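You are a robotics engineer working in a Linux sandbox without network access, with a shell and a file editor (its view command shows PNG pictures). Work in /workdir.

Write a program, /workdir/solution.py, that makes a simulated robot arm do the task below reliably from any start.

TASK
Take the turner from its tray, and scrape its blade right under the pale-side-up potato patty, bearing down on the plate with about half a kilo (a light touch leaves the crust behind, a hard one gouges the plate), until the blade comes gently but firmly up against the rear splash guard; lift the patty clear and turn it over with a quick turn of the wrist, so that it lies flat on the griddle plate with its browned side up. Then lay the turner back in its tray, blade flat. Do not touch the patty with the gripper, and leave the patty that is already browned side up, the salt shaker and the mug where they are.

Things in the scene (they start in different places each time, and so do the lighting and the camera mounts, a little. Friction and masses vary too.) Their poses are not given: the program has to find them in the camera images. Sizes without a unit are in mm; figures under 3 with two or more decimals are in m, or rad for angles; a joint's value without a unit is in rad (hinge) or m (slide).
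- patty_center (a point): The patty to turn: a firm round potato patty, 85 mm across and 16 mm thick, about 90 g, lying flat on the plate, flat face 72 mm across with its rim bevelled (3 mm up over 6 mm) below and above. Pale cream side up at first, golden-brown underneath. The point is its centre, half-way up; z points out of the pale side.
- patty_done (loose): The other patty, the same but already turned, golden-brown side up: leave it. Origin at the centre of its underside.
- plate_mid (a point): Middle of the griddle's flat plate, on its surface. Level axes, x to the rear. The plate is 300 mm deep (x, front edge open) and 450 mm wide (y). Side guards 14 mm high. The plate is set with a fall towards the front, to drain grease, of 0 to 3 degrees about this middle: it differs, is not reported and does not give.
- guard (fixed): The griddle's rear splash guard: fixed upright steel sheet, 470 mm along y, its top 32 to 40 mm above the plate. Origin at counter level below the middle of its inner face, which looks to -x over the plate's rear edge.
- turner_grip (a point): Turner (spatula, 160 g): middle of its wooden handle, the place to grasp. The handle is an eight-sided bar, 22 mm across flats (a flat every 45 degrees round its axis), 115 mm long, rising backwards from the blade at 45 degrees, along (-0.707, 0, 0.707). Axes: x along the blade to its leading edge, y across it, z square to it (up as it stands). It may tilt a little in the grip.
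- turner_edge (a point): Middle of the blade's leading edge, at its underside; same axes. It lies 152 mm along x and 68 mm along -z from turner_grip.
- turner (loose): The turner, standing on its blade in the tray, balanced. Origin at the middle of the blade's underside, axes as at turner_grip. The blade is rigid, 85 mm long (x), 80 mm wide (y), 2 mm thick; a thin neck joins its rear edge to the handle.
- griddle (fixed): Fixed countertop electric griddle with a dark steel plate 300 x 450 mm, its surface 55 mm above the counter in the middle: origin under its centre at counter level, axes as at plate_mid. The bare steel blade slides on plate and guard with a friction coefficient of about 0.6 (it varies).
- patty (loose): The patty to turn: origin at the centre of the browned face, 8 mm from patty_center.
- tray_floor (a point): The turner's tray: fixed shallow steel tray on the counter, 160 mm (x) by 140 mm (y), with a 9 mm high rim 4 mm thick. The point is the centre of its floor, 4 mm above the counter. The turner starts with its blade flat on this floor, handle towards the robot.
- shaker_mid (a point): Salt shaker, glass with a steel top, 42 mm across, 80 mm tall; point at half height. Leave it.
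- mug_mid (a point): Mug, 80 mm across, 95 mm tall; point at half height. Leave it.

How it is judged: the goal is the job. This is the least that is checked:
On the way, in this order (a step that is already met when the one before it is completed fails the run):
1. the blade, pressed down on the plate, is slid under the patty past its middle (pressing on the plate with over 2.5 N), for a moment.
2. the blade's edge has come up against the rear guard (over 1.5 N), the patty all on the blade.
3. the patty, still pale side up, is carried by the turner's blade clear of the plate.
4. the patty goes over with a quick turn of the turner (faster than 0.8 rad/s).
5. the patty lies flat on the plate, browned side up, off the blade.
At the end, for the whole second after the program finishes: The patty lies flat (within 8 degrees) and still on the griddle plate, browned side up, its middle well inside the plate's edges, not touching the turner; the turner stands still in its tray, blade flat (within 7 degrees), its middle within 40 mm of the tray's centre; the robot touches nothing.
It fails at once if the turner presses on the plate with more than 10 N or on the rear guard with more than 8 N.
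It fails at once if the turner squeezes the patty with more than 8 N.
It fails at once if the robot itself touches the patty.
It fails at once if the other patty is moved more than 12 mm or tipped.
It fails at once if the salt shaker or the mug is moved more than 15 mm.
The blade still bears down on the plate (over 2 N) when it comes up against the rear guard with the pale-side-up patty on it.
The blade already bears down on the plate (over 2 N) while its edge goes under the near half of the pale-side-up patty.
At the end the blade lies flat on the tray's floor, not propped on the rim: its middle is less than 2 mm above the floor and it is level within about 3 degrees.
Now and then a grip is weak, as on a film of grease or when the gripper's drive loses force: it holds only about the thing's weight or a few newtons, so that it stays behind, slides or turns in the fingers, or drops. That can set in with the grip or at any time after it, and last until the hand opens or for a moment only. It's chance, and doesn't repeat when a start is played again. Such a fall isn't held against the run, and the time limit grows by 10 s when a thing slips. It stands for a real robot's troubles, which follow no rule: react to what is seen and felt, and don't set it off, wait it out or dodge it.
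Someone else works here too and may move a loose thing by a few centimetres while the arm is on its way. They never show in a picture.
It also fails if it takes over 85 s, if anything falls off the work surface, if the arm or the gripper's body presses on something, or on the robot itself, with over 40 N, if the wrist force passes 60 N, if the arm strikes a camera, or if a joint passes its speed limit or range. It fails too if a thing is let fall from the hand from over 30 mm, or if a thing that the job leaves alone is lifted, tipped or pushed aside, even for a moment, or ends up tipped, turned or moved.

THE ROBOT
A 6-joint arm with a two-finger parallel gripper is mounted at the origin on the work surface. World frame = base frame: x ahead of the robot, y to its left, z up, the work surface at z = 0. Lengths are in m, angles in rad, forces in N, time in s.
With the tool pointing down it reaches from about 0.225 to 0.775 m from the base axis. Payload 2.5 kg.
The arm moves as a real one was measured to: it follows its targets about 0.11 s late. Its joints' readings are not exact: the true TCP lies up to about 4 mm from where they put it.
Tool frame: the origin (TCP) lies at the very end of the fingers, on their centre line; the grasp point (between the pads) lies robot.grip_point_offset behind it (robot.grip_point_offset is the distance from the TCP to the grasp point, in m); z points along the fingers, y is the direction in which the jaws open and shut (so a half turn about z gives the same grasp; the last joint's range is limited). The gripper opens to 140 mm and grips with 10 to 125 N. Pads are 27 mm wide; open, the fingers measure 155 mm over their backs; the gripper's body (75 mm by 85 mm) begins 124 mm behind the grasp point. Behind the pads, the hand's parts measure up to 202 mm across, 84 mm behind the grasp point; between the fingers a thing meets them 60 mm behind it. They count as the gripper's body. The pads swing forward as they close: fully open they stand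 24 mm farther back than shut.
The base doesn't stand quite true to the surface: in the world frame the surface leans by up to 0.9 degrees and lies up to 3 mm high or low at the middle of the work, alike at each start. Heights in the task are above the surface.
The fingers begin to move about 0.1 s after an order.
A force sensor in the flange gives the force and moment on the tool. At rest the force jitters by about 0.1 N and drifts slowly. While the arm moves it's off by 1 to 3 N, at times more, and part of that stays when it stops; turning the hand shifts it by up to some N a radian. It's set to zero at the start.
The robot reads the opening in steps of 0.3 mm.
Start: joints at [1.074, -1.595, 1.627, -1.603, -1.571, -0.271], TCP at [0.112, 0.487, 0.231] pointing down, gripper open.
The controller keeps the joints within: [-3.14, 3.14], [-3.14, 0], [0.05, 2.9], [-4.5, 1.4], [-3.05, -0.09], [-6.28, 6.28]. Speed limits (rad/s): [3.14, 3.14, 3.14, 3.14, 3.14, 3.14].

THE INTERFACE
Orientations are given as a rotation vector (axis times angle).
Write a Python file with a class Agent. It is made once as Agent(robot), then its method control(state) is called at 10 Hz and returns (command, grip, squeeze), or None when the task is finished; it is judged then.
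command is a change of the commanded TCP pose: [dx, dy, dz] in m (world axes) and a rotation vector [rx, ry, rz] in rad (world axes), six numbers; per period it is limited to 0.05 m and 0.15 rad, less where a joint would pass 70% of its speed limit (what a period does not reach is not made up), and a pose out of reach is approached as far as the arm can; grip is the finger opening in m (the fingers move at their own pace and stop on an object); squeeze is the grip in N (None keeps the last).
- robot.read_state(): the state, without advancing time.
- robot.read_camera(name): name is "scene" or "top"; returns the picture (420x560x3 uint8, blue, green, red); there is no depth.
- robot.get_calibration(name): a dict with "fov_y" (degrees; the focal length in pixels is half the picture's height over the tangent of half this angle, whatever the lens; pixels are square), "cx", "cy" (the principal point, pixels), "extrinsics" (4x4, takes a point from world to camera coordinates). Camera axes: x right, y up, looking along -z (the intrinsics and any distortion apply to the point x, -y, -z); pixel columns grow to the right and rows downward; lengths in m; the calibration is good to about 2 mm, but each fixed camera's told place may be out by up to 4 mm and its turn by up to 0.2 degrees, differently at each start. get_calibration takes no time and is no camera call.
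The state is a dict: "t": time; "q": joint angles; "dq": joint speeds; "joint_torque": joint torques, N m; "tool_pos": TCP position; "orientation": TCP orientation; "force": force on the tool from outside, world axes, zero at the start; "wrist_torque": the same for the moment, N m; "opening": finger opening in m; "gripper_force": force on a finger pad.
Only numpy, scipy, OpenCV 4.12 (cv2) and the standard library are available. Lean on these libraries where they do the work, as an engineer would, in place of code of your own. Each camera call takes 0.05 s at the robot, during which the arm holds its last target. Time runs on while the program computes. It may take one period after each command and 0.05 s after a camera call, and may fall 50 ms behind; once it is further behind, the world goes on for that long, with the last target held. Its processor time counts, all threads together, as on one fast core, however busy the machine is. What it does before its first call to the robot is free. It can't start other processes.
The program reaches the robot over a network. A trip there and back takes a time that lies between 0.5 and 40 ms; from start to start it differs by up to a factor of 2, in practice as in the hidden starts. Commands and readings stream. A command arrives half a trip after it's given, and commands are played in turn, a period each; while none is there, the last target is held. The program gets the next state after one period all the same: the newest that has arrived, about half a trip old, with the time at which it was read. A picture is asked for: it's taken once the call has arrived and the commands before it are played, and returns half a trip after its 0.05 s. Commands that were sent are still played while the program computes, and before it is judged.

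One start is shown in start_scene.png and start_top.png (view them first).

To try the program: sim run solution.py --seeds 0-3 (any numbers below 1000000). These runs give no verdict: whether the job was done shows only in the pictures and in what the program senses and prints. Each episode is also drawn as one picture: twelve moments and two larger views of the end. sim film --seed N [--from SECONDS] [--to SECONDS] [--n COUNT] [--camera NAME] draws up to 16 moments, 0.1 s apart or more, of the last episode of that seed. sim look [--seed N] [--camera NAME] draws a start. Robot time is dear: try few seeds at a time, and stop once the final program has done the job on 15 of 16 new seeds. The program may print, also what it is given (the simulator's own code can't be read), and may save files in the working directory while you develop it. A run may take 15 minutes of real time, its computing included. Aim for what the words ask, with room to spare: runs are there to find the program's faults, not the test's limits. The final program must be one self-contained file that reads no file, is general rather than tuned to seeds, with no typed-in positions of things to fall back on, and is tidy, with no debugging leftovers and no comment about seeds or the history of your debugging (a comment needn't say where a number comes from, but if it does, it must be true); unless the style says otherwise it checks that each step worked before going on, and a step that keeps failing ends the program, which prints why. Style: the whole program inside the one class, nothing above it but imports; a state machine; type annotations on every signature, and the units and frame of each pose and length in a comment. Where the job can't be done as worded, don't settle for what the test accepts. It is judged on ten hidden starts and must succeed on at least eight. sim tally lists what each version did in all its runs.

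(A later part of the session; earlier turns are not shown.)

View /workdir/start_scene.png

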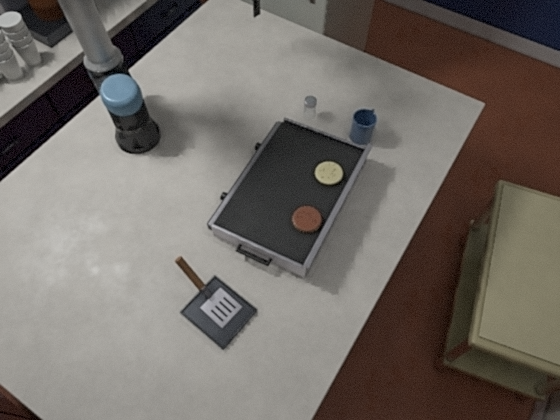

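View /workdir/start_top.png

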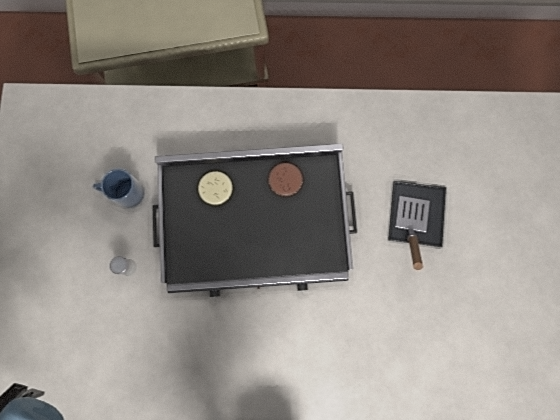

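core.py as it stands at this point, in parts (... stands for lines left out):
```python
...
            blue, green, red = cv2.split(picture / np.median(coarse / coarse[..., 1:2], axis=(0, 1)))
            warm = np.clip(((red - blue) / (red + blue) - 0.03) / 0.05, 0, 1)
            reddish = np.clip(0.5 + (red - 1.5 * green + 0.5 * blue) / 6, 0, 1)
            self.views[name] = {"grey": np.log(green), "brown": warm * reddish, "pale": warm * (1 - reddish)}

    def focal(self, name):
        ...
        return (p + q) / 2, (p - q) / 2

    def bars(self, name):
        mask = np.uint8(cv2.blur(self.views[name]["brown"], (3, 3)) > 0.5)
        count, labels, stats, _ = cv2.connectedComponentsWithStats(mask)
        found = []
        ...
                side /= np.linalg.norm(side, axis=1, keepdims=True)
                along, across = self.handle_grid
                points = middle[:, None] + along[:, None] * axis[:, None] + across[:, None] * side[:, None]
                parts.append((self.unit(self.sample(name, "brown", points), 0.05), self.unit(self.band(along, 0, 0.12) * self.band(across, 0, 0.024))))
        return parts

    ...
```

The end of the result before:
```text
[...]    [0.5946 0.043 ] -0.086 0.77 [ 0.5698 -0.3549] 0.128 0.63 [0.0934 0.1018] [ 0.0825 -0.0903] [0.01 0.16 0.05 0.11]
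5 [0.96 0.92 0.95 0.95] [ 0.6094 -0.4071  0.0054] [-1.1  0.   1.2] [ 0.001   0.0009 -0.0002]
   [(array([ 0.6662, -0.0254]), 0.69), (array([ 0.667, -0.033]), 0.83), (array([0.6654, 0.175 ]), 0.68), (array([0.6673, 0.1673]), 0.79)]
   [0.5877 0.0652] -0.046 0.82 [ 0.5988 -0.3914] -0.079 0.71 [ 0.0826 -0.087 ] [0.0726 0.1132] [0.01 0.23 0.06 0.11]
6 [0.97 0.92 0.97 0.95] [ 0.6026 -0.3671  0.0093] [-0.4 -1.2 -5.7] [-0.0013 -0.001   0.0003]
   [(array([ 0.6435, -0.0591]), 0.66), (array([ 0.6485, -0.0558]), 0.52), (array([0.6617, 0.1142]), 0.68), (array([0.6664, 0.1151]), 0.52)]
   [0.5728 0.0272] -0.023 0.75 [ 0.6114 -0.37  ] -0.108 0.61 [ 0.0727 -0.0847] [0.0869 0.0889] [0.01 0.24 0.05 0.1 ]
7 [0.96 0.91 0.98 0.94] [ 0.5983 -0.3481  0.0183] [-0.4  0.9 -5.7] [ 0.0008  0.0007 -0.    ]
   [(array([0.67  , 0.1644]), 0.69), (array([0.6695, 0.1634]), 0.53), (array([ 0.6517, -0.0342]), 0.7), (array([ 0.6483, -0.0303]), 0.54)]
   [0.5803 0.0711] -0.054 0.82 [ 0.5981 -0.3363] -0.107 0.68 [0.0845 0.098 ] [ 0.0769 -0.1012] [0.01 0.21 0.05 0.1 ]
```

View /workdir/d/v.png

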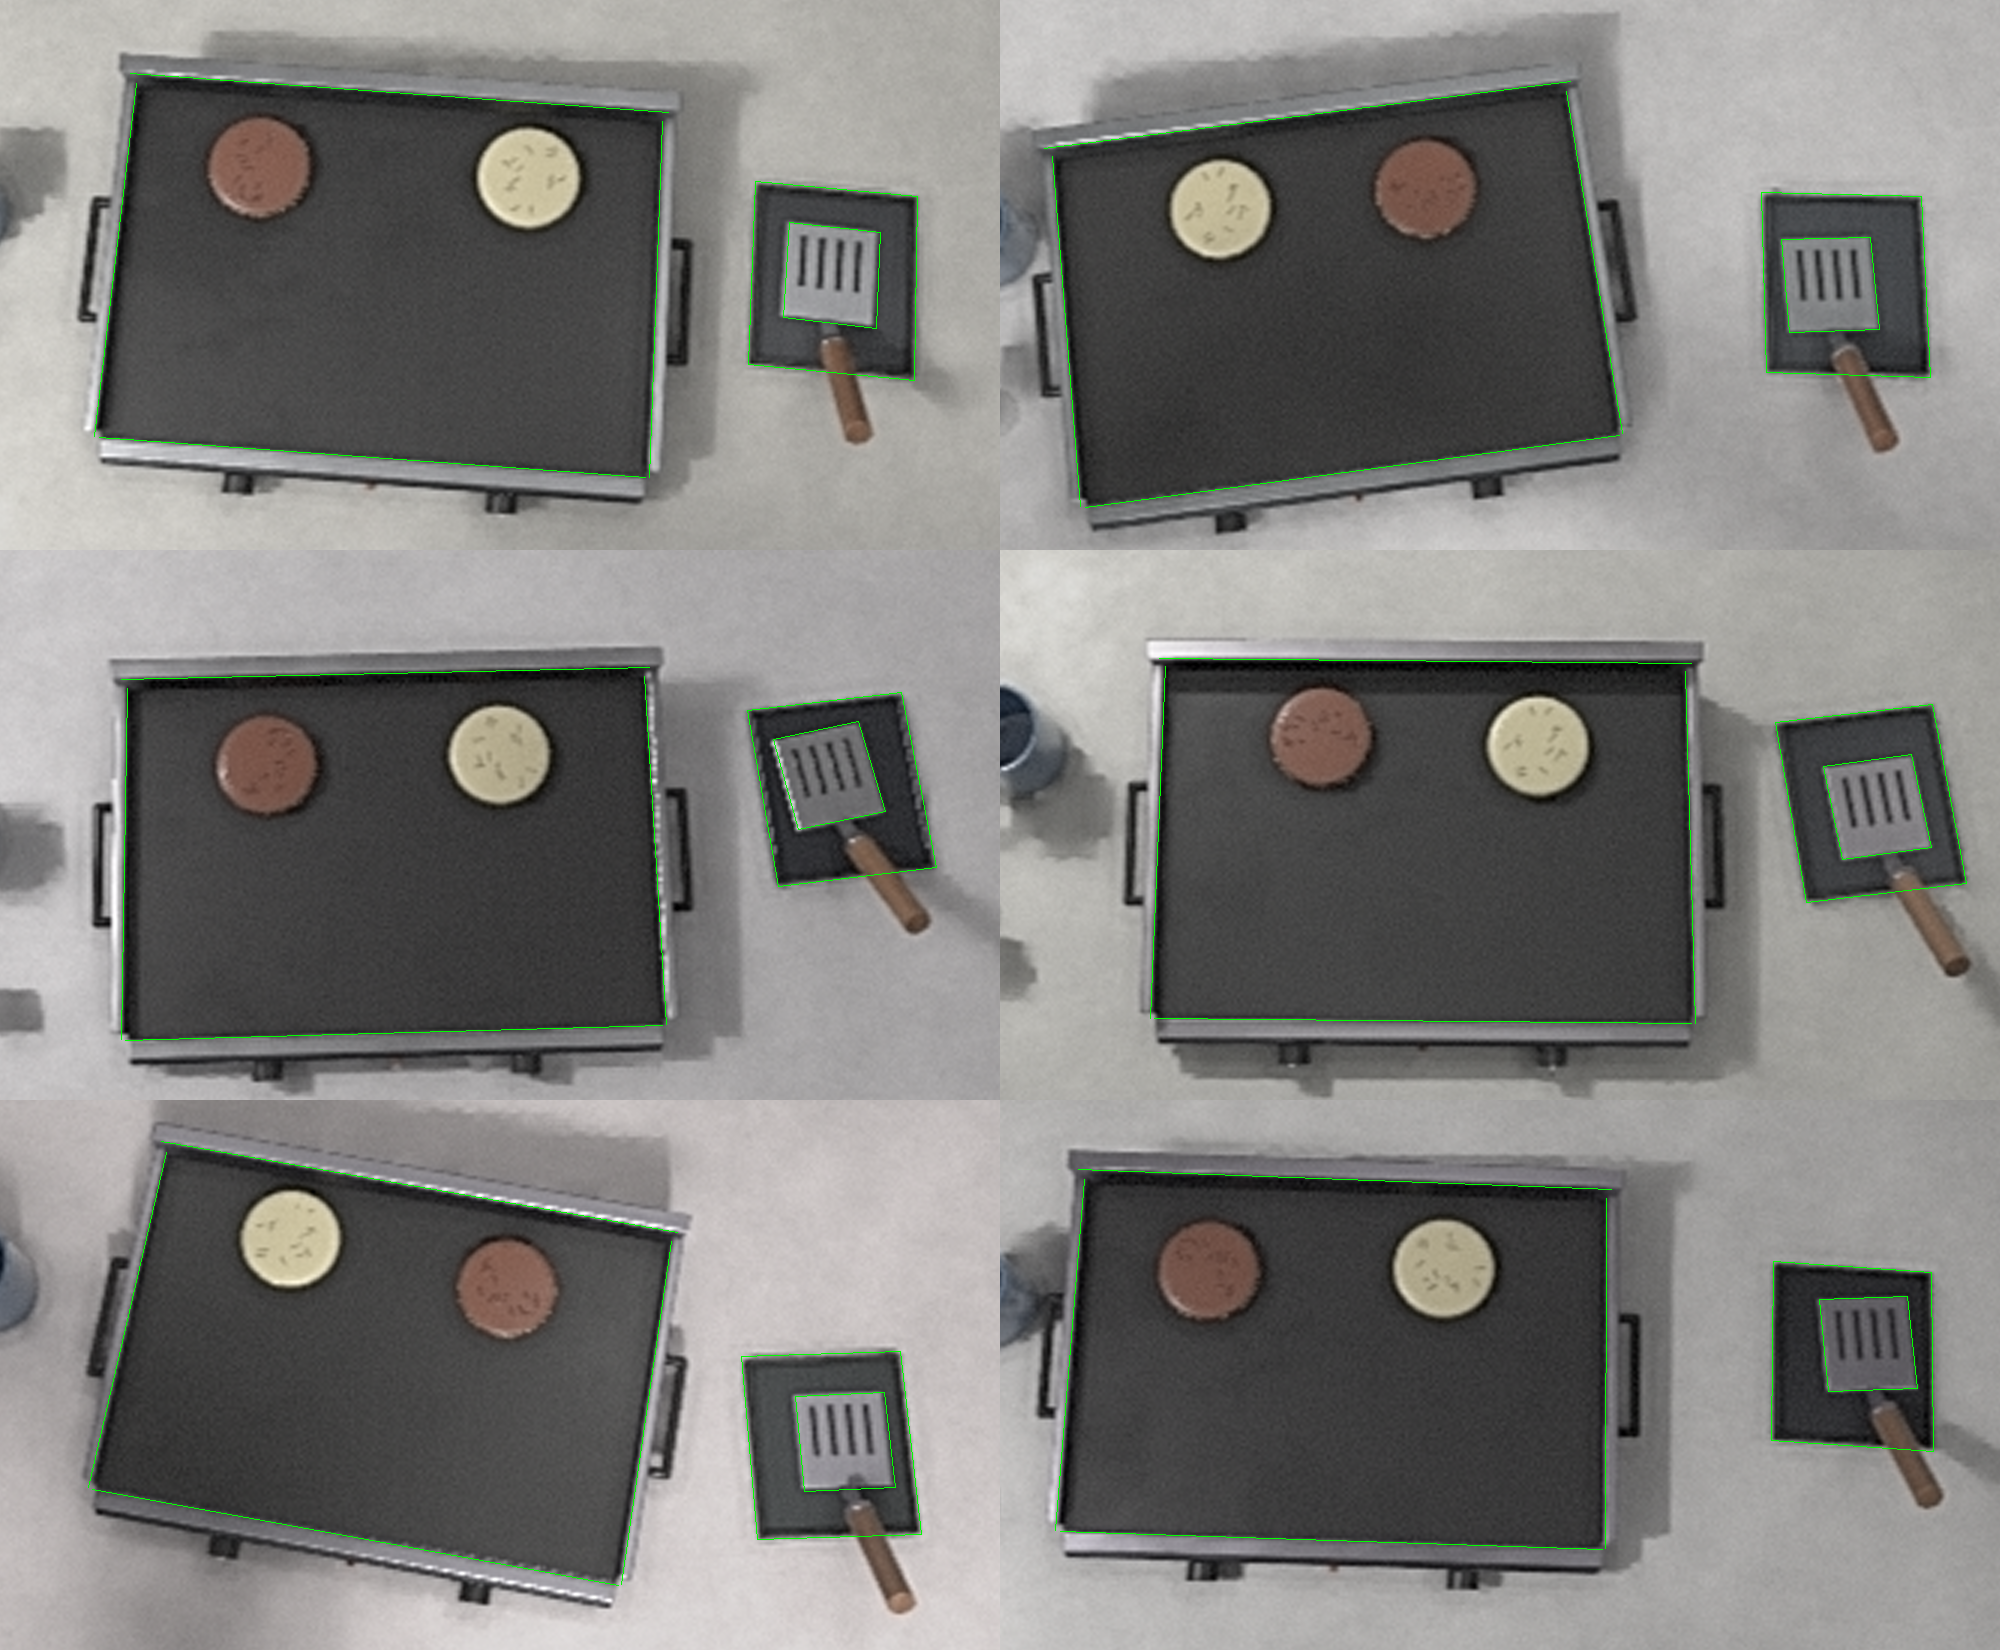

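```bash
cd /workdir; python3 - <<'E'
s=open('core.py').read()
s=s.replace('''            self.views[name] = {"grey": np.log(green), "brown": warm * reddish, "pale": warm * (1 - reddish)}''','''            chroma = np.clip((red - blue) / (0.25 * np.median(coarse)), 0, 1.3)
            self.views[name] = {"grey": np.log(green), "wood": warm * reddish, "brown": chroma * reddish, "pale": chroma * (1 - reddish)}''')
s=s.replace('[name]["brown"]','[name]["wood"]').replace('name, "brown", points','name, "wood", points')
open('core.py','w').write(s)
E
python3 vt.py | grep array
cat core.py > e1.py; cat >> e1.py <<'E'

import pickle
np.set_printoptions(precision=4,suppress=True,linewidth=200)
class Agent(Core):
    def __init__(s,robot):
        super().__init__(robot); s.g=s.run(); s.log=[]; s.cmd=None; s.open=.06; s.tag=''; s.pics=[]
    def control(s,st):
        s.st=st
        if s.cmd is None: s.cmd=s.pose(st['tool_pos'],st['orientation'])
        T=next(s.g,None)
        if T is None:
            pickle.dump((s.log,s.pics,s.cameras),open('d/e1.pkl','wb')); return None
        d=np.r_[T[:3,3]-s.cmd[:3,3],Rotation.from_matrix(T[:3,:3]@s.cmd[:3,:3].T).as_rotvec()]
        s.cmd=T; s.log.append(dict(st,cmd=T,tag=s.tag))
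        return d,s.open,100
    def move(s,T,v=.25,w=.8):
        A=s.cmd; r=Rotation.from_matrix(T[:3,:3]@A[:3,:3].T).as_rotvec()
        c=[np.array([np.hypot(*X[:2,3]),np.arctan2(X[1,3],X[0,3]),X[2,3]]) for X in (A,T)]
        n=int(max(np.linalg.norm((c[1]-c[0])*(1,c[0][0],1))/v,np.linalg.norm(r)/w)*15.7)+2
        for k in range(1,n+1):
            u=(1-np.cos(np.pi*k/n))/2; a,b,z=c[0]+u*(c[1]-c[0])
            X=s.pose(rotvec=u*r)@A; X[:3,3]=a*np.cos(b),a*np.sin(b),z
            yield X
    def wait(s,n):
        for i in range(n): yield s.cmd
    def pic(s): s.pics.append({n:s.robot.read_camera(n) for n in s.cameras})
    def run(s):
        s.look(); sc,T,g=s.find_turner()
        p=T[:3,3].copy()
        for n,sg in (('top',1),('scene',-1)): s.eye[n]=s.eye[n]-sg*g+(0,0,.004-p[2])
        P=s.find_disc('top','pale',s.pose((.5,0,.07)),(.35,.4))[0]
        G,c=s.find_rectangle(P,(.13,.2),(.15,.225),(.095,.069,.052,.069))
        T=s.pose((*p[:2],.004),(0,0,np.arctan2(T[1,0],T[0,0])))
        H=s.pose(s.GRIP+.008*s.HANDLE_AXIS,(0,-np.radians(30),0))@s.pose(rotvec=(np.pi,0,0))@s.pose((0,0,.0188))
        s.tag='go'
        yield from s.move(s.pose((0,0,.05))@T@H@s.pose((0,0,-.11)),.6,1.2)
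        yield from s.move(T@H@s.pose((0,0,-.09)))
        yield from s.wait(2); s.pic()
        yield from s.move(T@H,.12)
        s.tag='close';yield from s.wait(4); s.open=0; yield from s.wait(12); s.pic()
        s.tag='lift'
        yield from s.move(s.pose((0,0,.015))@s.cmd,.05); yield from s.wait(6); s.pic()
        s.tag='carry'
        yield from s.move(s.pose((0,0,.09))@s.cmd)
        x,y,_=s.at(np.linalg.inv(G),P)
        def E(x,z): return G@s.pose((x,y,z),(0,np.radians(3),0))@s.pose(-s.EDGE)@H
        x-=.09
        yield from s.move(E(x,.105)); yield from s.wait(5)
        s.tag='free';yield from s.wait(5)
        for k in range(40): yield E(x+k*.002,.105)
        yield from s.wait(5)
        for k in range(20): yield E(x+.078+k*.0004,.105)
        yield from s.wait(5)
        s.tag='back';z=.068
        yield from s.move(E(x,z),.1); yield from s.wait(5);s.pic()
        s.tag='probe';F=[]
        for k in range(5): F.append(s.st['force']); yield s.cmd
        F=np.mean(F,0)
        while s.st['force'][2]-F[2]<1.5 and z>.04:
            z-=.0003; yield E(x,z)
        yield from s.wait(5)
        s.tag='press'
        for k in range(15):
            if s.st['force'][2]-F[2]>4.5: break
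            z-=.0002; yield E(x,z); yield from s.wait(3)
        s.pic();s.tag='slide'
        for k in range(100):
            f=s.st['force']-F
            x+=.001; z+=.00003+(f[2]-5)*.00004; yield E(x,z)
        yield from s.wait(6);s.pic();s.tag='up'
        for k in range(15):
            z+=.0003; yield E(x,z)
        yield from s.wait(5)
E
sim run e1.py --seeds 0
cat > pl.py <<'E'
import pickle,sys,numpy as np,cv2
np.set_printoptions(precision=2,suppress=True,linewidth=200,floatmode='fixed',sign=' ')
L,P,C=pickle.load(open(sys.argv[1],'rb'))
for l in L:
    if l['tag'] in sys.argv[2:]: print(f"{l['t']:.1f}",l['tag'][:5],l['cmd'][[0,2],3]*1e3,l['tool_pos'][[0,2]]*1e3,l['force'],l['wrist_torque']*10,f"{l['opening']*1e3:.1f} {l['gripper_force']:.0f}")
cv2.imwrite('d/p.png',np.vstack([np.hstack([cv2.resize(p[c][sl],None,fx=1.2,fy=1.2) for p in P[-6:]]) for c,sl in (('top',np.s_[90:360,180:500]),('scene',np.s_[80:380,90:410]))]))
E
python3 pl.py d/e1.pkl close lift free probe press
```

```bash
cd /workdir; python3 pl.py d/e1.pkl slide up; ls pics
```

View /workdir/d/p.png

```text
   [(array([ 0.6638, -0.0982]), 0.68), (array([ 0.6554, -0.098 ]), 0.72), (array([0.6786, 0.128 ]), 0.91), (array([0.673, 0.128]), 0.66)]
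   [(array([0.644 , 0.1746]), 0.72), (array([0.65 , 0.166]), 0.79), (array([ 0.655, -0.002]), 0.83), (array([ 0.6614, -0.01  ]), 0.96)]
   [(array([ 0.6378, -0.0777]), 0.69), (array([ 0.63 , -0.072]), 0.83), (array([0.6506, 0.122 ]), 0.86), (array([0.6426, 0.126 ]), 0.98)]
   [(array([ 0.6347, -0.0782]), 0.66), (array([ 0.633, -0.076]), 0.75), (array([0.638 , 0.1074]), 0.82), (array([0.6362, 0.1087]), 0.98)]
   [(array([0.6947, 0.1362]), 0.67), (array([0.6892, 0.1352]), 0.73), (array([ 0.669, -0.054]), 0.86), (array([ 0.663, -0.054]), 1.02)]
   [(array([ 0.666, -0.024]), 0.7), (array([ 0.6658, -0.0282]), 0.73), (array([0.6654, 0.176 ]), 0.85), (array([0.667, 0.17 ]), 0.59)]
   [(array([ 0.6427, -0.0598]), 0.66), (array([ 0.6462, -0.0573]), 0.77), (array([0.6623, 0.1143]), 0.74), (array([0.666, 0.116]), 0.92)]
   [(array([0.6758, 0.1658]), 0.66), (array([0.6726, 0.169 ]), 0.69), (array([ 0.6526, -0.034 ]), 0.79), (array([ 0.6483, -0.0297]), 0.97)]
seed 0: ran (52.31 s, 0.35 s of it while the program computed)
  peaks (forces smoothed over 0.04 s; joint_speed as a share of its limit): {'wrist_N': 1.07, 'joint_speed': 0.43}
seed 0 drawn, picture: /workdir/pics/film_9_0.png
1 run
5.5 close [ 478.52   61.38] [ 457.01   65.03] [ 3.87 -6.06  2.09] [ 0.05  8.09 -1.57] 60.0 0
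5.6 close [ 478.52   61.38] [ 458.06   63.30] [ 3.01 -5.34  2.45] [ 0.13  8.18 -1.32] 60.0 0
5.7 close [ 478.52   61.38] [ 458.34   62.85] [ 3.67 -5.85  3.04] [ 0.12  8.10 -1.54] 60.0 0
5.8 close [ 478.52   61.38] [ 458.39   62.81] [ 3.40 -5.56  2.33] [ 0.21  8.06 -1.43] 60.0 0
5.9 close [ 478.52   61.38] [ 458.39   62.82] [ 3.54 -5.27  2.26] [ 0.11  8.10 -1.45] 60.0 0
6.0 close [ 478.52   61.38] [ 458.40   62.82] [ 3.58 -5.61  2.44] [ 0.18  8.06 -1.47] 60.0 0
6.1 close [ 478.52   61.38] [ 458.40   62.82] [ 3.41 -5.64  2.43] [ 0.17  8.05 -1.45] 43.7 0
6.2 close [ 478.52   61.38] [ 458.40   62.82] [ 3.39 -5.55  2.61] [ 0.18  8.03 -1.40] 19.0 0
6.3 close [ 478.52   61.38] [ 458.39   62.82] [ 3.62 -5.67  2.32] [ 0.18  8.13 -1.39] 0.3 0
6.4 close [ 478.52   61.38] [ 458.40   62.82] [ 3.40 -5.65  2.54] [ 0.21  8.16 -1.52] 0.0 0
6.5 close [ 478.52   61.38] [ 458.40   62.82] [ 3.53 -5.67  2.68] [ 0.16  8.10 -1.39] 0.0 0
6.6 close [ 478.52   61.38] [ 458.40   62.82] [ 3.38 -5.36  2.57] [ 0.19  8.06 -1.40] 0.0 0
6.7 close [ 478.52   61.38] [ 458.40   62.83] [ 3.69 -5.66  2.71] [ 0.16  8.15 -1.39] 0.0 0
6.8 close [ 478.52   61.38] [ 458.40   62.82] [ 3.07 -5.33  2.61] [ 0.28  8.03 -1.43] 0.0 0
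6.9 close [ 478.52   61.38] [ 458.40   62.82] [ 3.57 -5.52  2.61] [ 0.26  8.16 -1.47] 0.0 0
7.0 close [ 478.52   61.38] [ 458.40   62.82] [ 3.62 -5.90  2.43] [ 0.21  7.96 -1.39] 0.0 0
7.1 lift [ 478.52   62.38] [ 458.40   62.82] [ 3.29 -5.59  2.29] [ 0.24  8.00 -1.41] 0.0 0
7.4 lift [ 478.52   65.13] [ 458.38   62.88] [ 3.73 -5.80  2.38] [ 0.12  8.14 -1.33] 0.0 0
7.5 lift [ 478.52   68.88] [ 458.37   63.71] [ 4.01 -5.43  1.87] [ 0.12  8.26 -1.58] 0.0 0
7.6 lift [ 478.52   72.63] [ 458.37   65.97] [ 4.51 -5.19  1.74] [ 0.34  8.10 -1.43] 0.0 0
7.7 lift [ 478.52   75.37] [ 458.38   69.36] [ 3.36 -5.22  2.18] [ 0.26  8.04 -1.39] 0.0 0
7.8 lift [ 478.52   76.38] [ 458.40   73.01] [ 4.24 -4.51  1.52] [ 0.38  7.99 -1.34] 0.0 0
7.9 lift [ 478.52   76.38] [ 458.43   75.95] [ 3.85 -5.54  3.02] [ 0.31  7.81 -1.45] 0.0 0
8.0 lift [ 478.52   76.38] [ 458.43   77.44] [ 3.73 -5.70  2.13] [ 0.13  7.96 -1.36] 0.0 0
8.1 lift [ 478.52   76.38] [ 458.41   77.80] [ 4.17 -5.34  2.21] [ 0.22  8.02 -1.48] 0.0 0
8.2 lift [ 478.52   76.38] [ 458.40   77.83] [ 4.02 -5.53  2.28] [ 0.15  7.88 -1.49] 0.0 0
8.3 lift [ 478.52   76.38] [ 458.40   77.82] [ 3.80 -5.42  2.14] [ 0.11  7.96 -1.47] 0.0 0
8.4 lift [ 478.52   76.38] [ 458.40   77.83] [ 3.78 -5.12  2.25] [ 0.16  8.10 -1.31] 0.0 0
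11.9 free [ 423.74  170.06] [ 403.62  171.50] [ 4.11 -5.32  2.11] [-0.41  7.26 -1.36] 0.0 0
12.0 free [ 423.74  170.06] [ 403.62  171.50] [ 4.17 -5.44  2.05] [-0.34  7.17 -1.40] 0.0 0
12.1 free [ 423.74  170.06] [ 403.62  171.50] [ 3.89 -5.33  1.86] [-0.34  7.19 -1.41] 0.0 0
12.2 free [ 423.74  170.06] [ 403.62  171.50] [ 4.13 -5.07  2.09] [-0.41  7.21 -1.49] 0.0 0
12.3 free [ 423.74  170.06] [ 403.62  171.50] [ 4.31 -5.11  2.32] [-0.38  7.15 -1.33] 0.0 0
12.4 free [ 423.74  170.06] [ 403.62  171.50] [ 3.92 -5.09  2.09] [-0.33  7.26 -1.37] 0.0 0
12.5 free [ 425.73  170.06] [ 403.62  171.50] [ 4.14 -5.10  2.18] [-0.28  7.14 -1.45] 0.0 0
12.6 free [ 427.72  170.06] [ 403.78  171.51] [ 3.44 -5.08  2.51] [-0.33  7.52 -1.43] 0.0 0
12.7 free [ 429.72  170.06] [ 405.20  171.54] [ 3.35 -5.25  2.18] [-0.35  7.37 -1.42] 0.0 0
12.8 free [ 431.71  170.06] [ 407.09  171.52] [ 3.87 -5.13  2.56] [-0.25  7.27 -1.27] 0.0 0
12.9 free [ 433.70  170.06] [ 409.07  171.51] [ 3.54 -5.48  2.24] [-0.41  7.24 -1.46] 0.0 0
13.0 free [ 435.69  170.06] [ 411.06  171.51] [ 3.86 -5.63  2.49] [-0.37  7.29 -1.43] 0.0 0
13.1 free [ 437.68  170.06] [ 413.05  171.51] [ 3.43 -5.29  2.83] [-0.32  7.32 -1.43] 0.0 0
13.2 free [ 439.67  170.06] [ 415.04  171.51] [ 3.60 -5.34  2.07] [-0.27  7.35 -1.33] 0.0 0
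13.3 free [ 441.66  170.06] [ 417.03  171.51] [ 2.62 -5.62  2.12] [-0.44  7.59 -1.21] 0.0 0
13.4 free [ 443.65  170.06] [ 419.02  171.51] [ 2.20 -4.85  2.61] [-0.25  7.67 -1.27] 0.0 0
13.5 free [ 445.64  170.06] [ 421.01  171.51] [ 2.77 -4.32  1.96] [-0.17  7.63 -1.19] 0.0 0
13.6 free [ 447.64  170.06] [ 423.00  171.50] [ 3.12 -5.73  1.91] [-0.46  7.48 -1.43] 0.0 0
13.7 free [ 449.63  170.06] [ 425.00  171.51] [ 3.79 -5.28  2.20] [-0.40  7.24 -1.37] 0.0 0
13.8 free [ 451.62  170.06] [ 426.99  171.51] [ 2.93 -5.59  2.12] [-0.38  7.39 -1.33] 0.0 0
13.9 free [ 453.61  170.06] [ 428.98  171.50] [ 2.81 -5.08  2.54] [-0.27  7.50 -1.31] 0.0 0
14.0 free [ 455.60  170.06] [ 430.97  171.50] [ 2.88 -4.48  2.45] [-0.18  7.42 -1.18] 0.0 0
14.1 free [ 457.59  170.06] [ 432.96  171.51] [ 3.16 -4.83  2.12] [-0.28  7.58 -1.20] 0.0 0
14.2 free [ 459.58  170.06] [ 434.95  171.51] [ 2.78 -5.18  2.53] [-0.19  7.56 -1.29] 0.0 0
14.3 free [ 461.57  170.06] [ 436.94  171.51] [ 3.17 -5.28  2.33] [-0.47  7.43 -1.22] 0.0 0
14.4 free [ 463.56  170.06] [ 438.93  171.51] [ 3.41 -5.90  1.53] [-0.45  7.42 -1.37] 0.0 0
14.5 free [ 465.56  170.06] [ 440.93  171.51] [ 3.66 -5.41  2.73] [-0.47  7.38 -1.32] 0.0 0
14.6 free [ 467.55  170.06] [ 442.91  171.51] [ 3.29 -6.02  1.72] [-0.47  7.45 -1.43] 0.0 0
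14.7 free [ 469.54  170.06] [ 444.91  171.51] [ 3.27 -5.37  1.98] [-0.39  7.52 -1.30] 0.0 0
14.8 free [ 471.53  170.06] [ 446.90  171.51] [ 2.99 -5.47  1.92] [-0.46  7.40 -1.32] 0.0 0
14.9 free [ 473.52  170.06] [ 448.89  171.51] [ 3.67 -5.47  1.81] [-0.39  7.34 -1.37] 0.0 0
15.0 free [ 475.51  170.06] [ 450.88  171.50] [ 3.35 -5.55  2.23] [-0.42  7.36 -1.40] 0.0 0
15.1 free [ 477.50  170.06] [ 452.87  171.50] [ 2.43 -5.17  2.46] [-0.37  7.58 -1.34] 0.0 0
15.2 free [ 479.49  170.06] [ 454.86  171.51] [ 3.54 -5.85  2.31] [-0.36  7.40 -1.33] 0.0 0
15.3 free [ 481.48  170.06] [ 456.86  171.51] [ 3.23 -5.29  2.00] [-0.43  7.42 -1.40] 0.0 0
15.4 free [ 483.48  170.06] [ 458.84  171.51] [ 3.33 -5.62  1.82] [-0.53  7.50 -1.38] 0.0 0
15.5 free [ 485.47  170.06] [ 460.84  171.51] [ 2.92 -5.82  1.81] [-0.54  7.49 -1.38] 0.0 0
15.6 free [ 487.46  170.06] [ 462.83  171.51] [ 4.18 -5.46  1.92] [-0.40  7.34 -1.40] 0.0 0
15.7 free [ 489.45  170.06] [ 464.82  171.51] [ 4.61 -4.93  2.27] [-0.31  7.10 -1.36] 0.0 0
15.8 free [ 491.44  170.06] [ 466.81  171.51] [ 3.45 -4.89  2.12] [-0.39  7.51 -1.21] 0.0 0
15.9 free [ 493.43  170.06] [ 468.80  171.50] [ 3.53 -4.34  1.95] [-0.15  7.45 -1.14] 0.0 0
16.0 free [ 495.42  170.06] [ 470.79  171.51] [ 3.75 -5.04  2.38] [-0.28  7.43 -1.26] 0.0 0
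16.1 free [ 497.41  170.06] [ 472.78  171.50] [ 3.08 -4.94  2.04] [-0.25  7.51 -1.19] 0.0 0
16.2 free [ 499.40  170.06] [ 474.77  171.51] [ 3.38 -4.99  2.25] [-0.22  7.47 -1.28] 0.0 0
16.3 free [ 501.40  170.06] [ 476.77  171.51] [ 2.84 -5.24  2.70] [-0.34  7.49 -1.23] 0.0 0
16.4 free [ 501.40  170.06] [ 478.76  171.51] [ 2.70 -5.96  2.33] [-0.38  7.57 -1.38] 0.0 0
16.5 free [ 501.40  170.06] [ 480.57  171.50] [ 3.58 -5.11  2.23] [-0.36  7.04 -1.30] 0.0 0
16.6 free [ 501.40  170.06] [ 481.16  171.52] [ 3.57 -5.10  2.05] [-0.20  7.33 -1.18] 0.0 0
16.7 free [ 501.40  170.06] [ 481.25  171.50] [ 3.57 -4.68  2.13] [-0.29  7.40 -1.28] 0.0 0
16.8 free [ 501.40  170.06] [ 481.27  171.50] [ 3.43 -4.77  1.72] [-0.25  7.40 -1.24] 0.0 0
16.9 free [ 501.40  170.06] [ 481.27  171.51] [ 3.77 -4.96  2.04] [-0.36  7.42 -1.30] 0.0 0
17.0 free [ 501.79  170.06] [ 481.27  171.51] [ 3.63 -5.01  1.91] [-0.29  7.34 -1.27] 0.0 0
17.1 free [ 502.19  170.06] [ 481.31  171.51] [ 3.52 -4.93  2.03] [-0.30  7.41 -1.22] 0.0 0
17.2 free [ 502.59  170.06] [ 481.59  171.51] [ 3.44 -5.41  2.10] [-0.32  7.42 -1.39] 0.0 0
17.3 free [ 502.99  170.06] [ 481.96  171.50] [ 3.50 -5.17  1.56] [-0.38  7.39 -1.37] 0.0 0
17.4 free [ 503.39  170.06] [ 482.36  171.50] [ 3.53 -5.69  1.49] [-0.49  7.48 -1.36] 0.0 0
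17.5 free [ 503.79  170.06] [ 482.76  171.50] [ 3.39 -5.84  0.94] [-0.66  7.56 -1.40] 0.0 0
17.6 free [ 504.18  170.06] [ 483.16  171.50] [ 3.18 -5.55  0.92] [-0.60  7.73 -1.33] 0.0 0
17.7 free [ 504.58  170.06] [ 483.56  171.51] [ 2.93 -5.44  1.01] [-0.53  7.78 -1.44] 0.0 0
17.8 free [ 504.98  170.06] [ 483.95  171.50] [ 2.73 -5.11  1.34] [-0.42  7.64 -1.33] 0.0 0
17.9 free [ 505.38  170.06] [ 484.35  171.50] [ 3.20 -5.12  1.80] [-0.41  7.60 -1.29] 0.0 0
18.0 free [ 505.78  170.06] [ 484.75  171.51] [ 3.42 -5.41  2.04] [-0.36  7.41 -1.25] 0.0 0
18.1 free [ 506.17  170.06] [ 485.15  171.51] [ 3.36 -5.13  2.10] [-0.37  7.38 -1.35] 0.0 0
18.2 free [ 506.57  170.06] [ 485.55  171.50] [ 3.19 -5.81  1.78] [-0.50  7.56 -1.30] 0.0 0
18.3 free [ 506.97  170.06] [ 485.95  171.51] [ 3.67 -5.89  1.75] [-0.40  7.44 -1.40] 0.0 0
18.4 free [ 507.37  170.06] [ 486.35  171.51] [ 3.17 -5.76  2.09] [-0.63  7.34 -1.43] 0.0 0
18.5 free [ 507.77  170.06] [ 486.74  171.51] [ 3.54 -5.70  2.49] [-0.52  7.21 -1.46] 0.0 0
18.6 free [ 508.17  170.06] [ 487.14  171.50] [ 3.56 -5.62  1.61] [-0.42  7.38 -1.34] 0.0 0
18.7 free [ 508.56  170.06] [ 487.54  171.50] [ 3.35 -5.15  2.18] [-0.42  7.50 -1.50] 0.0 0
18.8 free [ 508.96  170.06] [ 487.94  171.50] [ 3.12 -5.07  2.10] [-0.37  7.48 -1.38] 0.0 0
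18.9 free [ 508.96  170.06] [ 488.33  171.50] [ 3.73 -5.67  1.73] [-0.59  7.34 -1.44] 0.0 0
19.0 free [ 508.96  170.06] [ 488.70  171.51] [ 3.65 -5.89  1.80] [-0.49  7.24 -1.49] 0.0 0
19.1 free [ 508.96  170.06] [ 488.82  171.50] [ 4.06 -5.77  2.00] [-0.52  7.33 -1.57] 0.0 0
19.2 free [ 508.96  170.06] [ 488.84  171.50] [ 3.76 -5.34  2.33] [-0.53  7.31 -1.41] 0.0 0
19.3 free [ 508.96  170.06] [ 488.84  171.51] [ 3.48 -5.63  1.52] [-0.51  7.30 -1.35] 0.0 0
21.5 probe [ 423.74  133.06] [ 403.62  134.50] [ 3.75 -4.88  2.88] [-0.23  7.13 -1.25] 0.0 0
21.8 probe [ 423.74  133.06] [ 403.62  134.51] [ 4.02 -5.29  2.81] [-0.27  7.26 -1.38] 0.0 0
21.9 probe [ 423.74  133.06] [ 403.62  134.50] [ 3.69 -5.13  3.15] [-0.29  7.26 -1.40] 0.0 0
22.0 probe [ 423.74  133.06] [ 403.62  134.51] [ 3.77 -5.06  2.83] [-0.29  7.23 -1.33] 0.0 0
22.1 probe [ 423.74  133.06] [ 403.62  134.50] [ 3.72 -5.10  2.88] [-0.29  7.14 -1.37] 0.0 0
22.2 probe [ 423.74  132.76] [ 403.62  134.50] [ 3.71 -4.95  2.62] [-0.15  7.09 -1.31] 0.0 0
22.3 probe [ 423.74  132.46] [ 403.62  134.48] [ 3.95 -5.13  2.67] [-0.25  7.18 -1.27] 0.0 0
22.4 probe [ 423.74  132.16] [ 403.62  134.27] [ 3.93 -5.06  2.74] [-0.32  7.11 -1.32] 0.0 0
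22.5 probe [ 423.74  131.86] [ 403.62  133.98] [ 3.81 -5.28  2.90] [-0.20  7.11 -1.26] 0.0 0
22.6 probe [ 423.74  131.56] [ 403.62  133.68] [ 3.95 -5.01  2.64] [-0.23  7.09 -1.32] 0.0 0
22.7 probe [ 423.74  131.26] [ 403.62  133.38] [ 4.07 -5.21  2.40] [-0.25  7.21 -1.33] 0.0 0
22.8 probe [ 423.74  130.96] [ 403.62  133.08] [ 4.17 -5.27  2.14] [-0.25  7.14 -1.37] 0.0 0
22.9 probe [ 423.74  130.66] [ 403.62  132.78] [ 4.03 -4.74  2.42] [-0.17  7.20 -1.23] 0.0 0
23.0 probe [ 423.74  130.36] [ 403.62  132.49] [ 3.88 -5.14  2.51] [-0.32  7.12 -1.18] 0.0 0
23.1 probe [ 423.74  130.06] [ 403.62  132.18] [ 3.82 -5.34  2.58] [-0.43  7.10 -1.44] 0.0 0
23.2 probe [ 423.74  129.76] [ 403.62  131.88] [ 3.45 -5.34  2.48] [-0.26  7.14 -1.41] 0.0 0
23.3 probe [ 423.74  129.46] [ 403.62  131.58] [ 3.56 -5.42  2.61] [-0.32  7.19 -1.31] 0.0 0
23.4 probe [ 423.74  129.16] [ 403.62  131.28] [ 3.78 -5.28  2.41] [-0.24  7.22 -1.26] 0.0 0
23.5 probe [ 423.74  128.86] [ 403.62  130.99] [ 3.95 -5.06  2.53] [-0.17  7.15 -1.37] 0.0 0
23.6 probe [ 423.74  128.56] [ 403.62  130.68] [ 4.13 -5.19  2.33] [-0.31  7.21 -1.38] 0.0 0
23.7 probe [ 423.74  128.26] [ 403.62  130.39] [ 3.30 -5.39  3.00] [-0.31  7.30 -1.39] 0.0 0
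23.8 probe [ 423.74  127.96] [ 403.62  130.08] [ 3.92 -5.48  2.83] [-0.41  7.22 -1.49] 0.0 0
23.9 probe [ 423.74  127.66] [ 403.62  129.78] [ 3.68 -5.45  2.23] [-0.33  7.28 -1.43] 0.0 0
24.0 probe [ 423.74  127.36] [ 403.62  129.48] [ 3.54 -5.54  2.39] [-0.37  7.28 -1.37] 0.0 0
24.1 probe [ 423.74  127.06] [ 403.62  129.18] [ 3.93 -5.70  2.03] [-0.44  7.32 -1.44] 0.0 0
24.2 probe [ 423.74  126.76] [ 403.62  128.88] [ 3.78 -5.55  2.17] [-0.51  7.22 -1.38] 0.0 0
24.3 probe [ 423.74  126.46] [ 403.62  128.58] [ 4.31 -5.35  2.19] [-0.60  7.13 -1.45] 0.0 0
24.4 probe [ 423.74  126.16] [ 403.62  128.28] [ 3.90 -6.02  2.21] [-0.51  7.10 -1.45] 0.0 0
24.5 probe [ 423.74  125.86] [ 403.62  127.98] [ 3.91 -5.68  1.89] [-0.41  7.20 -1.37] 0.0 0
24.6 probe [ 423.74  125.56] [ 403.62  127.68] [ 4.05 -5.52  2.58] [-0.42  7.18 -1.34] 0.0 0
24.7 probe [ 423.74  125.26] [ 403.62  127.39] [ 3.54 -5.08  2.63] [-0.31  7.22 -1.33] 0.0 0
24.8 probe [ 423.74  124.96] [ 403.62  127.08] [ 3.01 -5.13  2.49] [-0.21  7.26 -1.34] 0.0 0
24.9 probe [ 423.74  124.66] [ 403.62  126.79] [ 3.45 -5.08  2.75] [-0.21  7.46 -1.33] 0.0 0
25.0 probe [ 423.74  124.36] [ 403.62  126.49] [ 3.44 -5.32  2.64] [-0.31  7.41 -1.27] 0.0 0
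25.1 probe [ 423.74  124.06] [ 403.62  126.18] [ 3.38 -5.06  1.99] [-0.28  7.25 -1.32] 0.0 0
25.2 probe [ 423.74  123.76] [ 403.62  125.88] [ 3.42 -5.40  2.18] [-0.35  7.44 -1.28] 0.0 0
25.3 probe [ 423.74  123.46] [ 403.62  125.58] [ 3.42 -5.69  2.52] [-0.34  7.24 -1.25] 0.0 0
25.4 probe [ 423.74  123.16] [ 403.62  125.29] [ 3.54 -5.24  2.00] [-0.33  7.30 -1.33] 0.0 0
25.5 probe [ 423.74  122.86] [ 403.62  124.98] [ 3.58 -5.17  2.55] [-0.29  7.24 -1.32] 0.0 0
25.6 probe [ 423.74  122.56] [ 403.61  124.68] [ 4.03 -5.30  2.17] [-0.35  7.23 -1.33] 0.0 0
25.7 probe [ 423.74  122.26] [ 403.62  124.38] [ 3.42 -5.18  2.44] [-0.32  7.12 -1.43] 0.0 0
25.8 probe [ 423.74  121.96] [ 403.62  124.08] [ 3.80 -5.02  3.07] [-0.27  7.10 -1.36] 0.0 0
25.9 probe [ 423.74  121.66] [ 403.62  123.78] [ 3.56 -5.26  2.85] [-0.31  7.25 -1.42] 0.0 0
26.0 probe [ 423.74  121.36] [ 403.62  123.48] [ 3.56 -5.25  3.39] [-0.25  7.09 -1.39] 0.0 0
26.1 probe [ 423.74  121.06] [ 403.62  123.18] [ 3.46 -5.27  3.32] [-0.23  7.08 -1.32] 0.0 0
26.2 probe [ 423.74  120.76] [ 403.62  122.88] [ 3.69 -5.41  3.07] [-0.38  7.15 -1.46] 0.0 0
26.3 probe [ 423.74  120.46] [ 403.62  122.58] [ 3.44 -5.32  2.76] [-0.31  7.23 -1.34] 0.0 0
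26.4 probe [ 423.74  120.16] [ 403.62  122.29] [ 3.03 -5.91  2.53] [-0.45  7.27 -1.33] 0.0 0
26.5 probe [ 423.74  119.86] [ 403.62  121.99] [ 3.41 -5.78  2.88] [-0.42  7.23 -1.47] 0.0 0
26.6 probe [ 423.74  119.56] [ 403.62  121.68] [ 2.99 -5.73  2.70] [-0.50  7.24 -1.40] 0.0 0
26.7 probe [ 423.74  119.26] [ 403.62  121.38] [ 3.06 -5.62  2.51] [-0.53  7.35 -1.43] 0.0 0
26.8 probe [ 423.74  118.96] [ 403.62  121.08] [ 3.56 -6.32  2.63] [-0.59  7.28 -1.50] 0.0 0
26.9 probe [ 423.74  118.66] [ 403.62  120.78] [ 3.07 -6.07  2.53] [-0.57  7.29 -1.46] 0.0 0
27.0 probe [ 423.74  118.36] [ 403.62  120.49] [ 3.10 -6.19  2.36] [-0.54  7.41 -1.47] 0.0 0
27.1 probe [ 423.74  118.06] [ 403.62  120.18] [ 3.47 -6.03  2.34] [-0.49  7.30 -1.44] 0.0 0
27.2 probe [ 423.74  117.76] [ 403.62  119.88] [ 3.68 -5.78  2.41] [-0.35  7.14 -1.48] 0.0 0
27.3 probe [ 423.74  117.46] [ 403.62  119.59] [ 3.76 -5.49  2.15] [-0.45  7.16 -1.47] 0.0 0
27.4 probe [ 423.74  117.16] [ 403.62  119.28] [ 3.70 -5.50  2.19] [-0.34  7.19 -1.47] 0.0 0
27.5 probe [ 423.74  116.86] [ 403.62  118.99] [ 3.65 -5.39  2.64] [-0.38  7.26 -1.34] 0.0 0
27.6 probe [ 423.74  116.56] [ 403.61  118.68] [ 3.92 -5.37  2.64] [-0.32  7.21 -1.40] 0.0 0
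27.7 probe [ 423.74  116.26] [ 403.62  118.38] [ 3.70 -5.36  2.00] [-0.36  7.24 -1.31] 0.0 0
27.8 probe [ 423.74  115.96] [ 403.62  118.08] [ 3.54 -5.15  2.50] [-0.38  7.28 -1.41] 0.0 0
27.9 probe [ 423.74  115.66] [ 403.62  117.79] [ 3.35 -5.24  2.18] [-0.30  7.37 -1.32] 0.0 0
28.0 probe [ 423.74  115.36] [ 403.62  117.48] [ 2.96 -5.56  2.43] [-0.33  7.38 -1.33] 0.0 0
28.1 probe [ 423.74  115.06] [ 403.62  117.18] [ 3.81 -5.37  2.44] [-0.36  7.38 -1.39] 0.0 0
28.2 probe [ 423.74  114.76] [ 403.62  116.88] [ 3.33 -5.32  2.38] [-0.34  7.39 -1.35] 0.0 0
28.3 probe [ 423.74  114.46] [ 403.62  116.58] [ 2.95 -5.16  2.62] [-0.36  7.32 -1.24] 0.0 0
28.4 probe [ 423.74  114.16] [ 403.62  116.28] [ 3.65 -5.41  2.56] [-0.34  7.18 -1.29] 0.0 0
28.5 probe [ 423.74  113.86] [ 403.62  115.98] [ 3.61 -5.38  2.63] [-0.37  7.10 -1.32] 0.0 0
28.6 probe [ 423.74  113.56] [ 403.62  115.68] [ 4.00 -5.23  2.16] [-0.31  7.31 -1.45] 0.0 0
28.7 probe [ 423.74  113.26] [ 403.62  115.38] [ 3.82 -5.05  2.39] [-0.33  7.20 -1.30] 0.0 0
28.8 probe [ 423.74  112.96] [ 403.62  115.08] [ 3.84 -4.95  2.63] [-0.19  7.07 -1.30] 0.0 0
28.9 probe [ 423.74  112.66] [ 403.62  114.78] [ 3.71 -5.20  2.57] [-0.15  7.39 -1.35] 0.0 0
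29.0 probe [ 423.74  112.36] [ 403.62  114.48] [ 3.94 -5.00  2.50] [-0.27  7.21 -1.35] 0.0 0
29.1 probe [ 423.74  112.06] [ 403.62  114.18] [ 3.66 -5.12  2.73] [-0.36  7.26 -1.26] 0.0 0
29.2 probe [ 423.74  111.76] [ 403.62  113.88] [ 3.33 -5.29  2.46] [-0.31  7.12 -1.34] 0.0 0
29.3 probe [ 423.74  111.46] [ 403.62  113.58] [ 3.69 -5.61  2.13] [-0.36  7.18 -1.39] 0.0 0
29.4 probe [ 423.74  111.16] [ 403.62  113.28] [ 3.83 -5.60  2.22] [-0.43  7.19 -1.41] 0.0 0
29.5 probe [ 423.74  110.86] [ 403.62  112.98] [ 3.97 -5.32  2.47] [-0.44  7.22 -1.38] 0.0 0
29.6 probe [ 423.74  110.56] [ 403.62  112.69] [ 3.36 -5.04  2.30] [-0.20  7.34 -1.28] 0.0 0
29.7 probe [ 423.74  110.26] [ 403.62  112.38] [ 3.77 -5.21  1.93] [-0.34  7.38 -1.35] 0.0 0
29.8 probe [ 423.74  109.96] [ 403.62  112.08] [ 3.54 -4.89  2.25] [-0.24  7.31 -1.35] 0.0 0
29.9 probe [ 423.74  109.66] [ 403.62  111.78] [ 3.68 -5.04  2.20] [-0.26  7.33 -1.32] 0.0 0
30.0 probe [ 423.74  109.36] [ 403.62  111.48] [ 4.15 -4.72  2.52] [-0.24  7.25 -1.25] 0.0 0
30.1 probe [ 423.74  109.06] [ 403.62  111.18] [ 3.94 -5.28  2.26] [-0.46  7.17 -1.35] 0.0 0
30.2 probe [ 423.74  108.76] [ 403.62  110.89] [ 3.87 -5.20  2.75] [-0.22  7.23 -1.35] 0.0 0
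30.3 probe [ 423.74  108.46] [ 403.62  110.59] [ 3.85 -4.77  2.69] [-0.23  7.21 -1.34] 0.0 0
30.4 probe [ 423.74  108.16] [ 403.62  110.28] [ 4.06 -4.92  1.89] [-0.22  7.15 -1.30] 0.0 0
30.5 probe [ 423.74  107.86] [ 403.62  109.99] [ 4.21 -5.05  2.53] [-0.20  7.07 -1.46] 0.0 0
30.6 probe [ 423.74  107.56] [ 403.62  109.68] [ 4.00 -5.43  2.24] [-0.30  7.07 -1.44] 0.0 0
30.7 probe [ 423.74  107.26] [ 403.62  109.38] [ 3.95 -5.23  2.83] [-0.21  7.13 -1.32] 0.0 0
30.8 probe [ 423.74  106.96] [ 403.62  109.08] [ 4.16 -4.71  3.03] [-0.24  7.06 -1.34] 0.0 0
30.9 probe [ 423.74  106.66] [ 403.62  108.78] [ 3.89 -5.21  3.23] [-0.26  7.01 -1.42] 0.0 0
31.0 probe [ 423.74  106.36] [ 403.61  108.47] [ 3.98 -5.45  3.07] [-0.32  7.08 -1.36] 0.0 0
31.1 probe [ 423.74  106.06] [ 403.62  108.18] [ 3.89 -5.44  2.84] [-0.28  7.13 -1.34] 0.0 0
31.2 probe [ 423.74  105.76] [ 403.62  107.89] [ 3.95 -5.33  2.94] [-0.36  6.96 -1.43] 0.0 0
31.3 probe [ 423.74  105.46] [ 403.62  107.58] [ 4.23 -5.12  2.72] [-0.38  7.07 -1.36] 0.0 0
31.4 probe [ 423.74  105.16] [ 403.62  107.28] [ 4.20 -5.11  2.74] [-0.27  6.99 -1.36] 0.0 0
31.5 probe [ 423.74  104.86] [ 403.62  106.99] [ 4.07 -5.22  2.92] [-0.34  7.08 -1.42] 0.0 0
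31.6 probe [ 423.74  104.86] [ 403.62  106.68] [ 3.85 -5.28  2.57] [-0.34  7.19 -1.39] 0.0 0
31.7 probe [ 423.74  104.86] [ 403.61  106.40] [ 3.91 -5.31  2.83] [-0.26  7.18 -1.37] 0.0 0
31.8 probe [ 423.74  104.86] [ 403.61  106.31] [ 3.97 -5.31  2.59] [-0.26  7.06 -1.36] 0.0 0
31.9 probe [ 423.74  104.86] [ 403.62  106.31] [ 4.08 -5.31  2.63] [-0.31  7.03 -1.38] 0.0 0
32.0 probe [ 423.74  104.86] [ 403.62  106.30] [ 4.09 -5.31  2.92] [-0.35  7.12 -1.33] 0.0 0
32.1 press [ 423.74  104.66] [ 403.62  106.30] [ 4.12 -5.28  2.55] [-0.35  7.08 -1.32] 0.0 0
32.2 press [ 423.74  104.66] [ 403.62  106.29] [ 4.19 -5.55  2.94] [-0.35  7.05 -1.32] 0.0 0
32.3 press [ 423.74  104.66] [ 403.62  106.16] [ 4.28 -5.25  2.76] [-0.34  7.11 -1.39] 0.0 0
32.4 press [ 423.74  104.66] [ 403.62  106.11] [ 3.89 -5.18  2.45] [-0.29  7.03 -1.39] 0.0 0
32.5 press [ 423.74  104.46] [ 403.62  106.11] [ 3.84 -5.13  2.75] [-0.29  7.13 -1.28] 0.0 0
32.6 press [ 423.74  104.46] [ 403.62  106.09] [ 4.09 -4.95  2.87] [-0.35  7.16 -1.39] 0.0 0
32.7 press [ 423.74  104.46] [ 403.62  105.96] [ 3.84 -5.57  3.11] [-0.32  7.12 -1.34] 0.0 0
32.8 press [ 423.74  104.46] [ 403.62  105.91] [ 3.73 -5.49  3.21] [-0.30  7.03 -1.46] 0.0 0
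32.9 press [ 423.74  104.26] [ 403.62  105.90] [ 4.03 -5.36  3.20] [-0.29  7.12 -1.31] 0.0 0
33.0 press [ 423.74  104.26] [ 403.62  105.89] [ 3.69 -5.18  3.32] [-0.26  7.01 -1.32] 0.0 0
33.1 press [ 423.74  104.26] [ 403.62  105.77] [ 3.99 -5.34  3.21] [-0.29  7.09 -1.36] 0.0 0
33.2 press [ 423.74  104.26] [ 403.62  105.71] [ 3.82 -4.92  3.35] [-0.31  7.02 -1.38] 0.0 0
33.3 press [ 423.74  104.06] [ 403.62  105.70] [ 3.62 -5.31  3.17] [-0.12  7.10 -1.34] 0.0 0
33.4 press [ 423.74  104.06] [ 403.62  105.69] [ 3.86 -5.05  2.96] [-0.27  6.98 -1.29] 0.0 0
33.5 press [ 423.74  104.06] [ 403.62  105.56] [ 3.80 -4.86  3.11] [-0.25  7.08 -1.36] 0.0 0
33.6 press [ 423.74  104.06] [ 403.61  105.51] [ 3.49 -5.00  3.34] [-0.30  7.07 -1.30] 0.0 0
33.7 press [ 423.74  103.86] [ 403.62  105.51] [ 3.72 -5.12  2.92] [-0.22  7.21 -1.36] 0.0 0
33.8 press [ 423.74  103.86] [ 403.62  105.49] [ 3.68 -5.13  2.76] [-0.14  7.07 -1.26] 0.0 0
33.9 press [ 423.74  103.86] [ 403.62  105.37] [ 3.55 -5.44  3.15] [-0.26  7.17 -1.35] 0.0 0
34.0 press [ 423.74  103.86] [ 403.62  105.31] [ 3.80 -5.19  3.24] [-0.24  7.14 -1.34] 0.0 0
34.1 press [ 423.74  103.66] [ 403.62  105.30] [ 4.10 -5.26  3.24] [-0.25  7.09 -1.37] 0.0 0
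34.2 press [ 423.74  103.66] [ 403.62  105.29] [ 3.61 -5.09  3.17] [-0.39  7.06 -1.41] 0.0 0
34.3 press [ 423.74  103.66] [ 403.62  105.16] [ 3.58 -5.22  3.44] [-0.33  7.09 -1.39] 0.0 0
34.4 press [ 423.74  103.66] [ 403.62  105.11] [ 3.82 -5.51  3.30] [-0.34  7.04 -1.43] 0.0 0
34.5 press [ 423.74  103.46] [ 403.62  105.10] [ 3.94 -5.31  3.10] [-0.26  7.06 -1.47] 0.0 0
34.6 press [ 423.74  103.46] [ 403.62  105.09] [ 3.90 -5.62  2.90] [-0.36  7.12 -1.39] 0.0 0
34.7 press [ 423.74  103.46] [ 403.62  104.97] [ 3.92 -5.57  3.38] [-0.23  7.06 -1.32] 0.0 0
34.8 press [ 423.74  103.46] [ 403.62  104.92] [ 4.05 -5.33  3.22] [-0.33  7.06 -1.36] 0.0 0
34.9 press [ 423.74  103.26] [ 403.62  104.91] [ 3.68 -5.17  3.25] [-0.29  6.96 -1.37] 0.0 0
35.0 press [ 423.74  103.26] [ 403.62  104.89] [ 3.87 -5.25  3.25] [-0.29  7.08 -1.38] 0.0 0
35.1 press [ 423.74  103.26] [ 403.62  104.76] [ 3.87 -5.60  3.22] [-0.38  7.06 -1.47] 0.0 0
35.2 press [ 423.74  103.26] [ 403.62  104.71] [ 3.72 -5.05  3.06] [-0.32  7.13 -1.29] 0.0 0
35.3 press [ 423.74  103.06] [ 403.62  104.70] [ 3.70 -4.88  2.90] [-0.23  7.06 -1.37] 0.0 0
35.4 press [ 423.74  103.06] [ 403.62  104.69] [ 3.94 -5.31  3.35] [-0.36  7.00 -1.34] 0.0 0
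35.5 press [ 423.74  103.06] [ 403.62  104.57] [ 3.79 -5.24  2.84] [-0.26  7.13 -1.40] 0.0 0
35.6 press [ 423.74  103.06] [ 403.61  104.51] [ 3.87 -5.49  3.29] [-0.34  7.12 -1.46] 0.0 0
35.7 press [ 423.74  102.86] [ 403.62  104.50] [ 3.65 -5.62  2.75] [-0.35  7.10 -1.36] 0.0 0
35.8 press [ 423.74  102.86] [ 403.62  104.49] [ 3.76 -5.71  3.09] [-0.26  7.11 -1.34] 0.0 0
35.9 press [ 423.74  102.86] [ 403.62  104.36] [ 3.37 -5.73  3.07] [-0.43  7.19 -1.45] 0.0 0
36.0 press [ 423.74  102.86] [ 403.62  104.31] [ 3.66 -5.40  3.22] [-0.31  7.13 -1.52] 0.0 0
36.1 press [ 423.74  102.66] [ 403.62  104.30] [ 3.59 -5.57  3.49] [-0.32  7.10 -1.31] 0.0 0
36.2 press [ 423.74  102.66] [ 403.62  104.29] [ 3.64 -5.72  3.16] [-0.31  7.04 -1.37] 0.0 0
36.3 press [ 423.74  102.66] [ 403.61  104.16] [ 3.50 -5.51  3.07] [-0.43  7.10 -1.35] 0.0 0
36.4 press [ 423.74  102.66] [ 403.62  104.11] [ 3.63 -5.47  2.75] [-0.36  7.15 -1.55] 0.0 0
36.5 press [ 423.74  102.46] [ 403.61  104.10] [ 3.62 -5.61  2.96] [-0.32  7.18 -1.36] 0.0 0
36.6 press [ 423.74  102.46] [ 403.62  104.09] [ 3.61 -5.51  3.29] [-0.28  7.22 -1.32] 0.0 0
36.7 press [ 423.74  102.46] [ 403.61  103.96] [ 3.31 -5.46  2.84] [-0.28  7.29 -1.39] 0.0 0
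36.8 press [ 423.74  102.46] [ 403.62  103.91] [ 3.30 -5.45  3.01] [-0.31  7.32 -1.32] 0.0 0
36.9 press [ 423.74  102.26] [ 403.62  103.91] [ 3.45 -5.11  2.91] [-0.41  7.19 -1.34] 0.0 0
37.0 press [ 423.74  102.26] [ 403.62  103.89] [ 3.61 -4.99  3.22] [-0.36  7.19 -1.35] 0.0 0
37.1 press [ 423.74  102.26] [ 403.62  103.76] [ 3.13 -5.50  2.82] [-0.32  7.16 -1.38] 0.0 0
37.2 press [ 423.74  102.26] [ 403.62  103.72] [ 3.39 -5.31  3.01] [-0.38  7.15 -1.36] 0.0 0
37.3 press [ 423.74  102.06] [ 403.61  103.70] [ 3.48 -5.25  2.86] [-0.32  7.21 -1.40] 0.0 0
37.4 press [ 423.74  102.06] [ 403.62  103.69] [ 3.57 -5.64  3.13] [-0.41  7.22 -1.47] 0.0 0
37.5 press [ 423.74  102.06] [ 403.62  103.56] [ 3.53 -5.81  3.04] [-0.35  7.21 -1.49] 0.0 0
37.6 press [ 423.74  102.06] [ 403.61  103.51] [ 3.51 -5.54  3.26] [-0.31  7.16 -1.46] 0.0 0
37.7 press [ 423.74  101.86] [ 403.62  103.51] [ 3.49 -5.56  3.00] [-0.39  7.18 -1.45] 0.0 0
37.8 press [ 423.74  101.86] [ 403.62  103.50] [ 3.63 -5.73  3.01] [-0.29  7.11 -1.46] 0.0 0
37.9 press [ 423.74  101.86] [ 403.61  103.36] [ 3.14 -5.58  3.01] [-0.37  7.23 -1.31] 0.0 0
38.0 press [ 423.74  101.86] [ 403.61  103.31] [ 3.62 -5.74  2.99] [-0.35  7.17 -1.43] 0.0 0
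```

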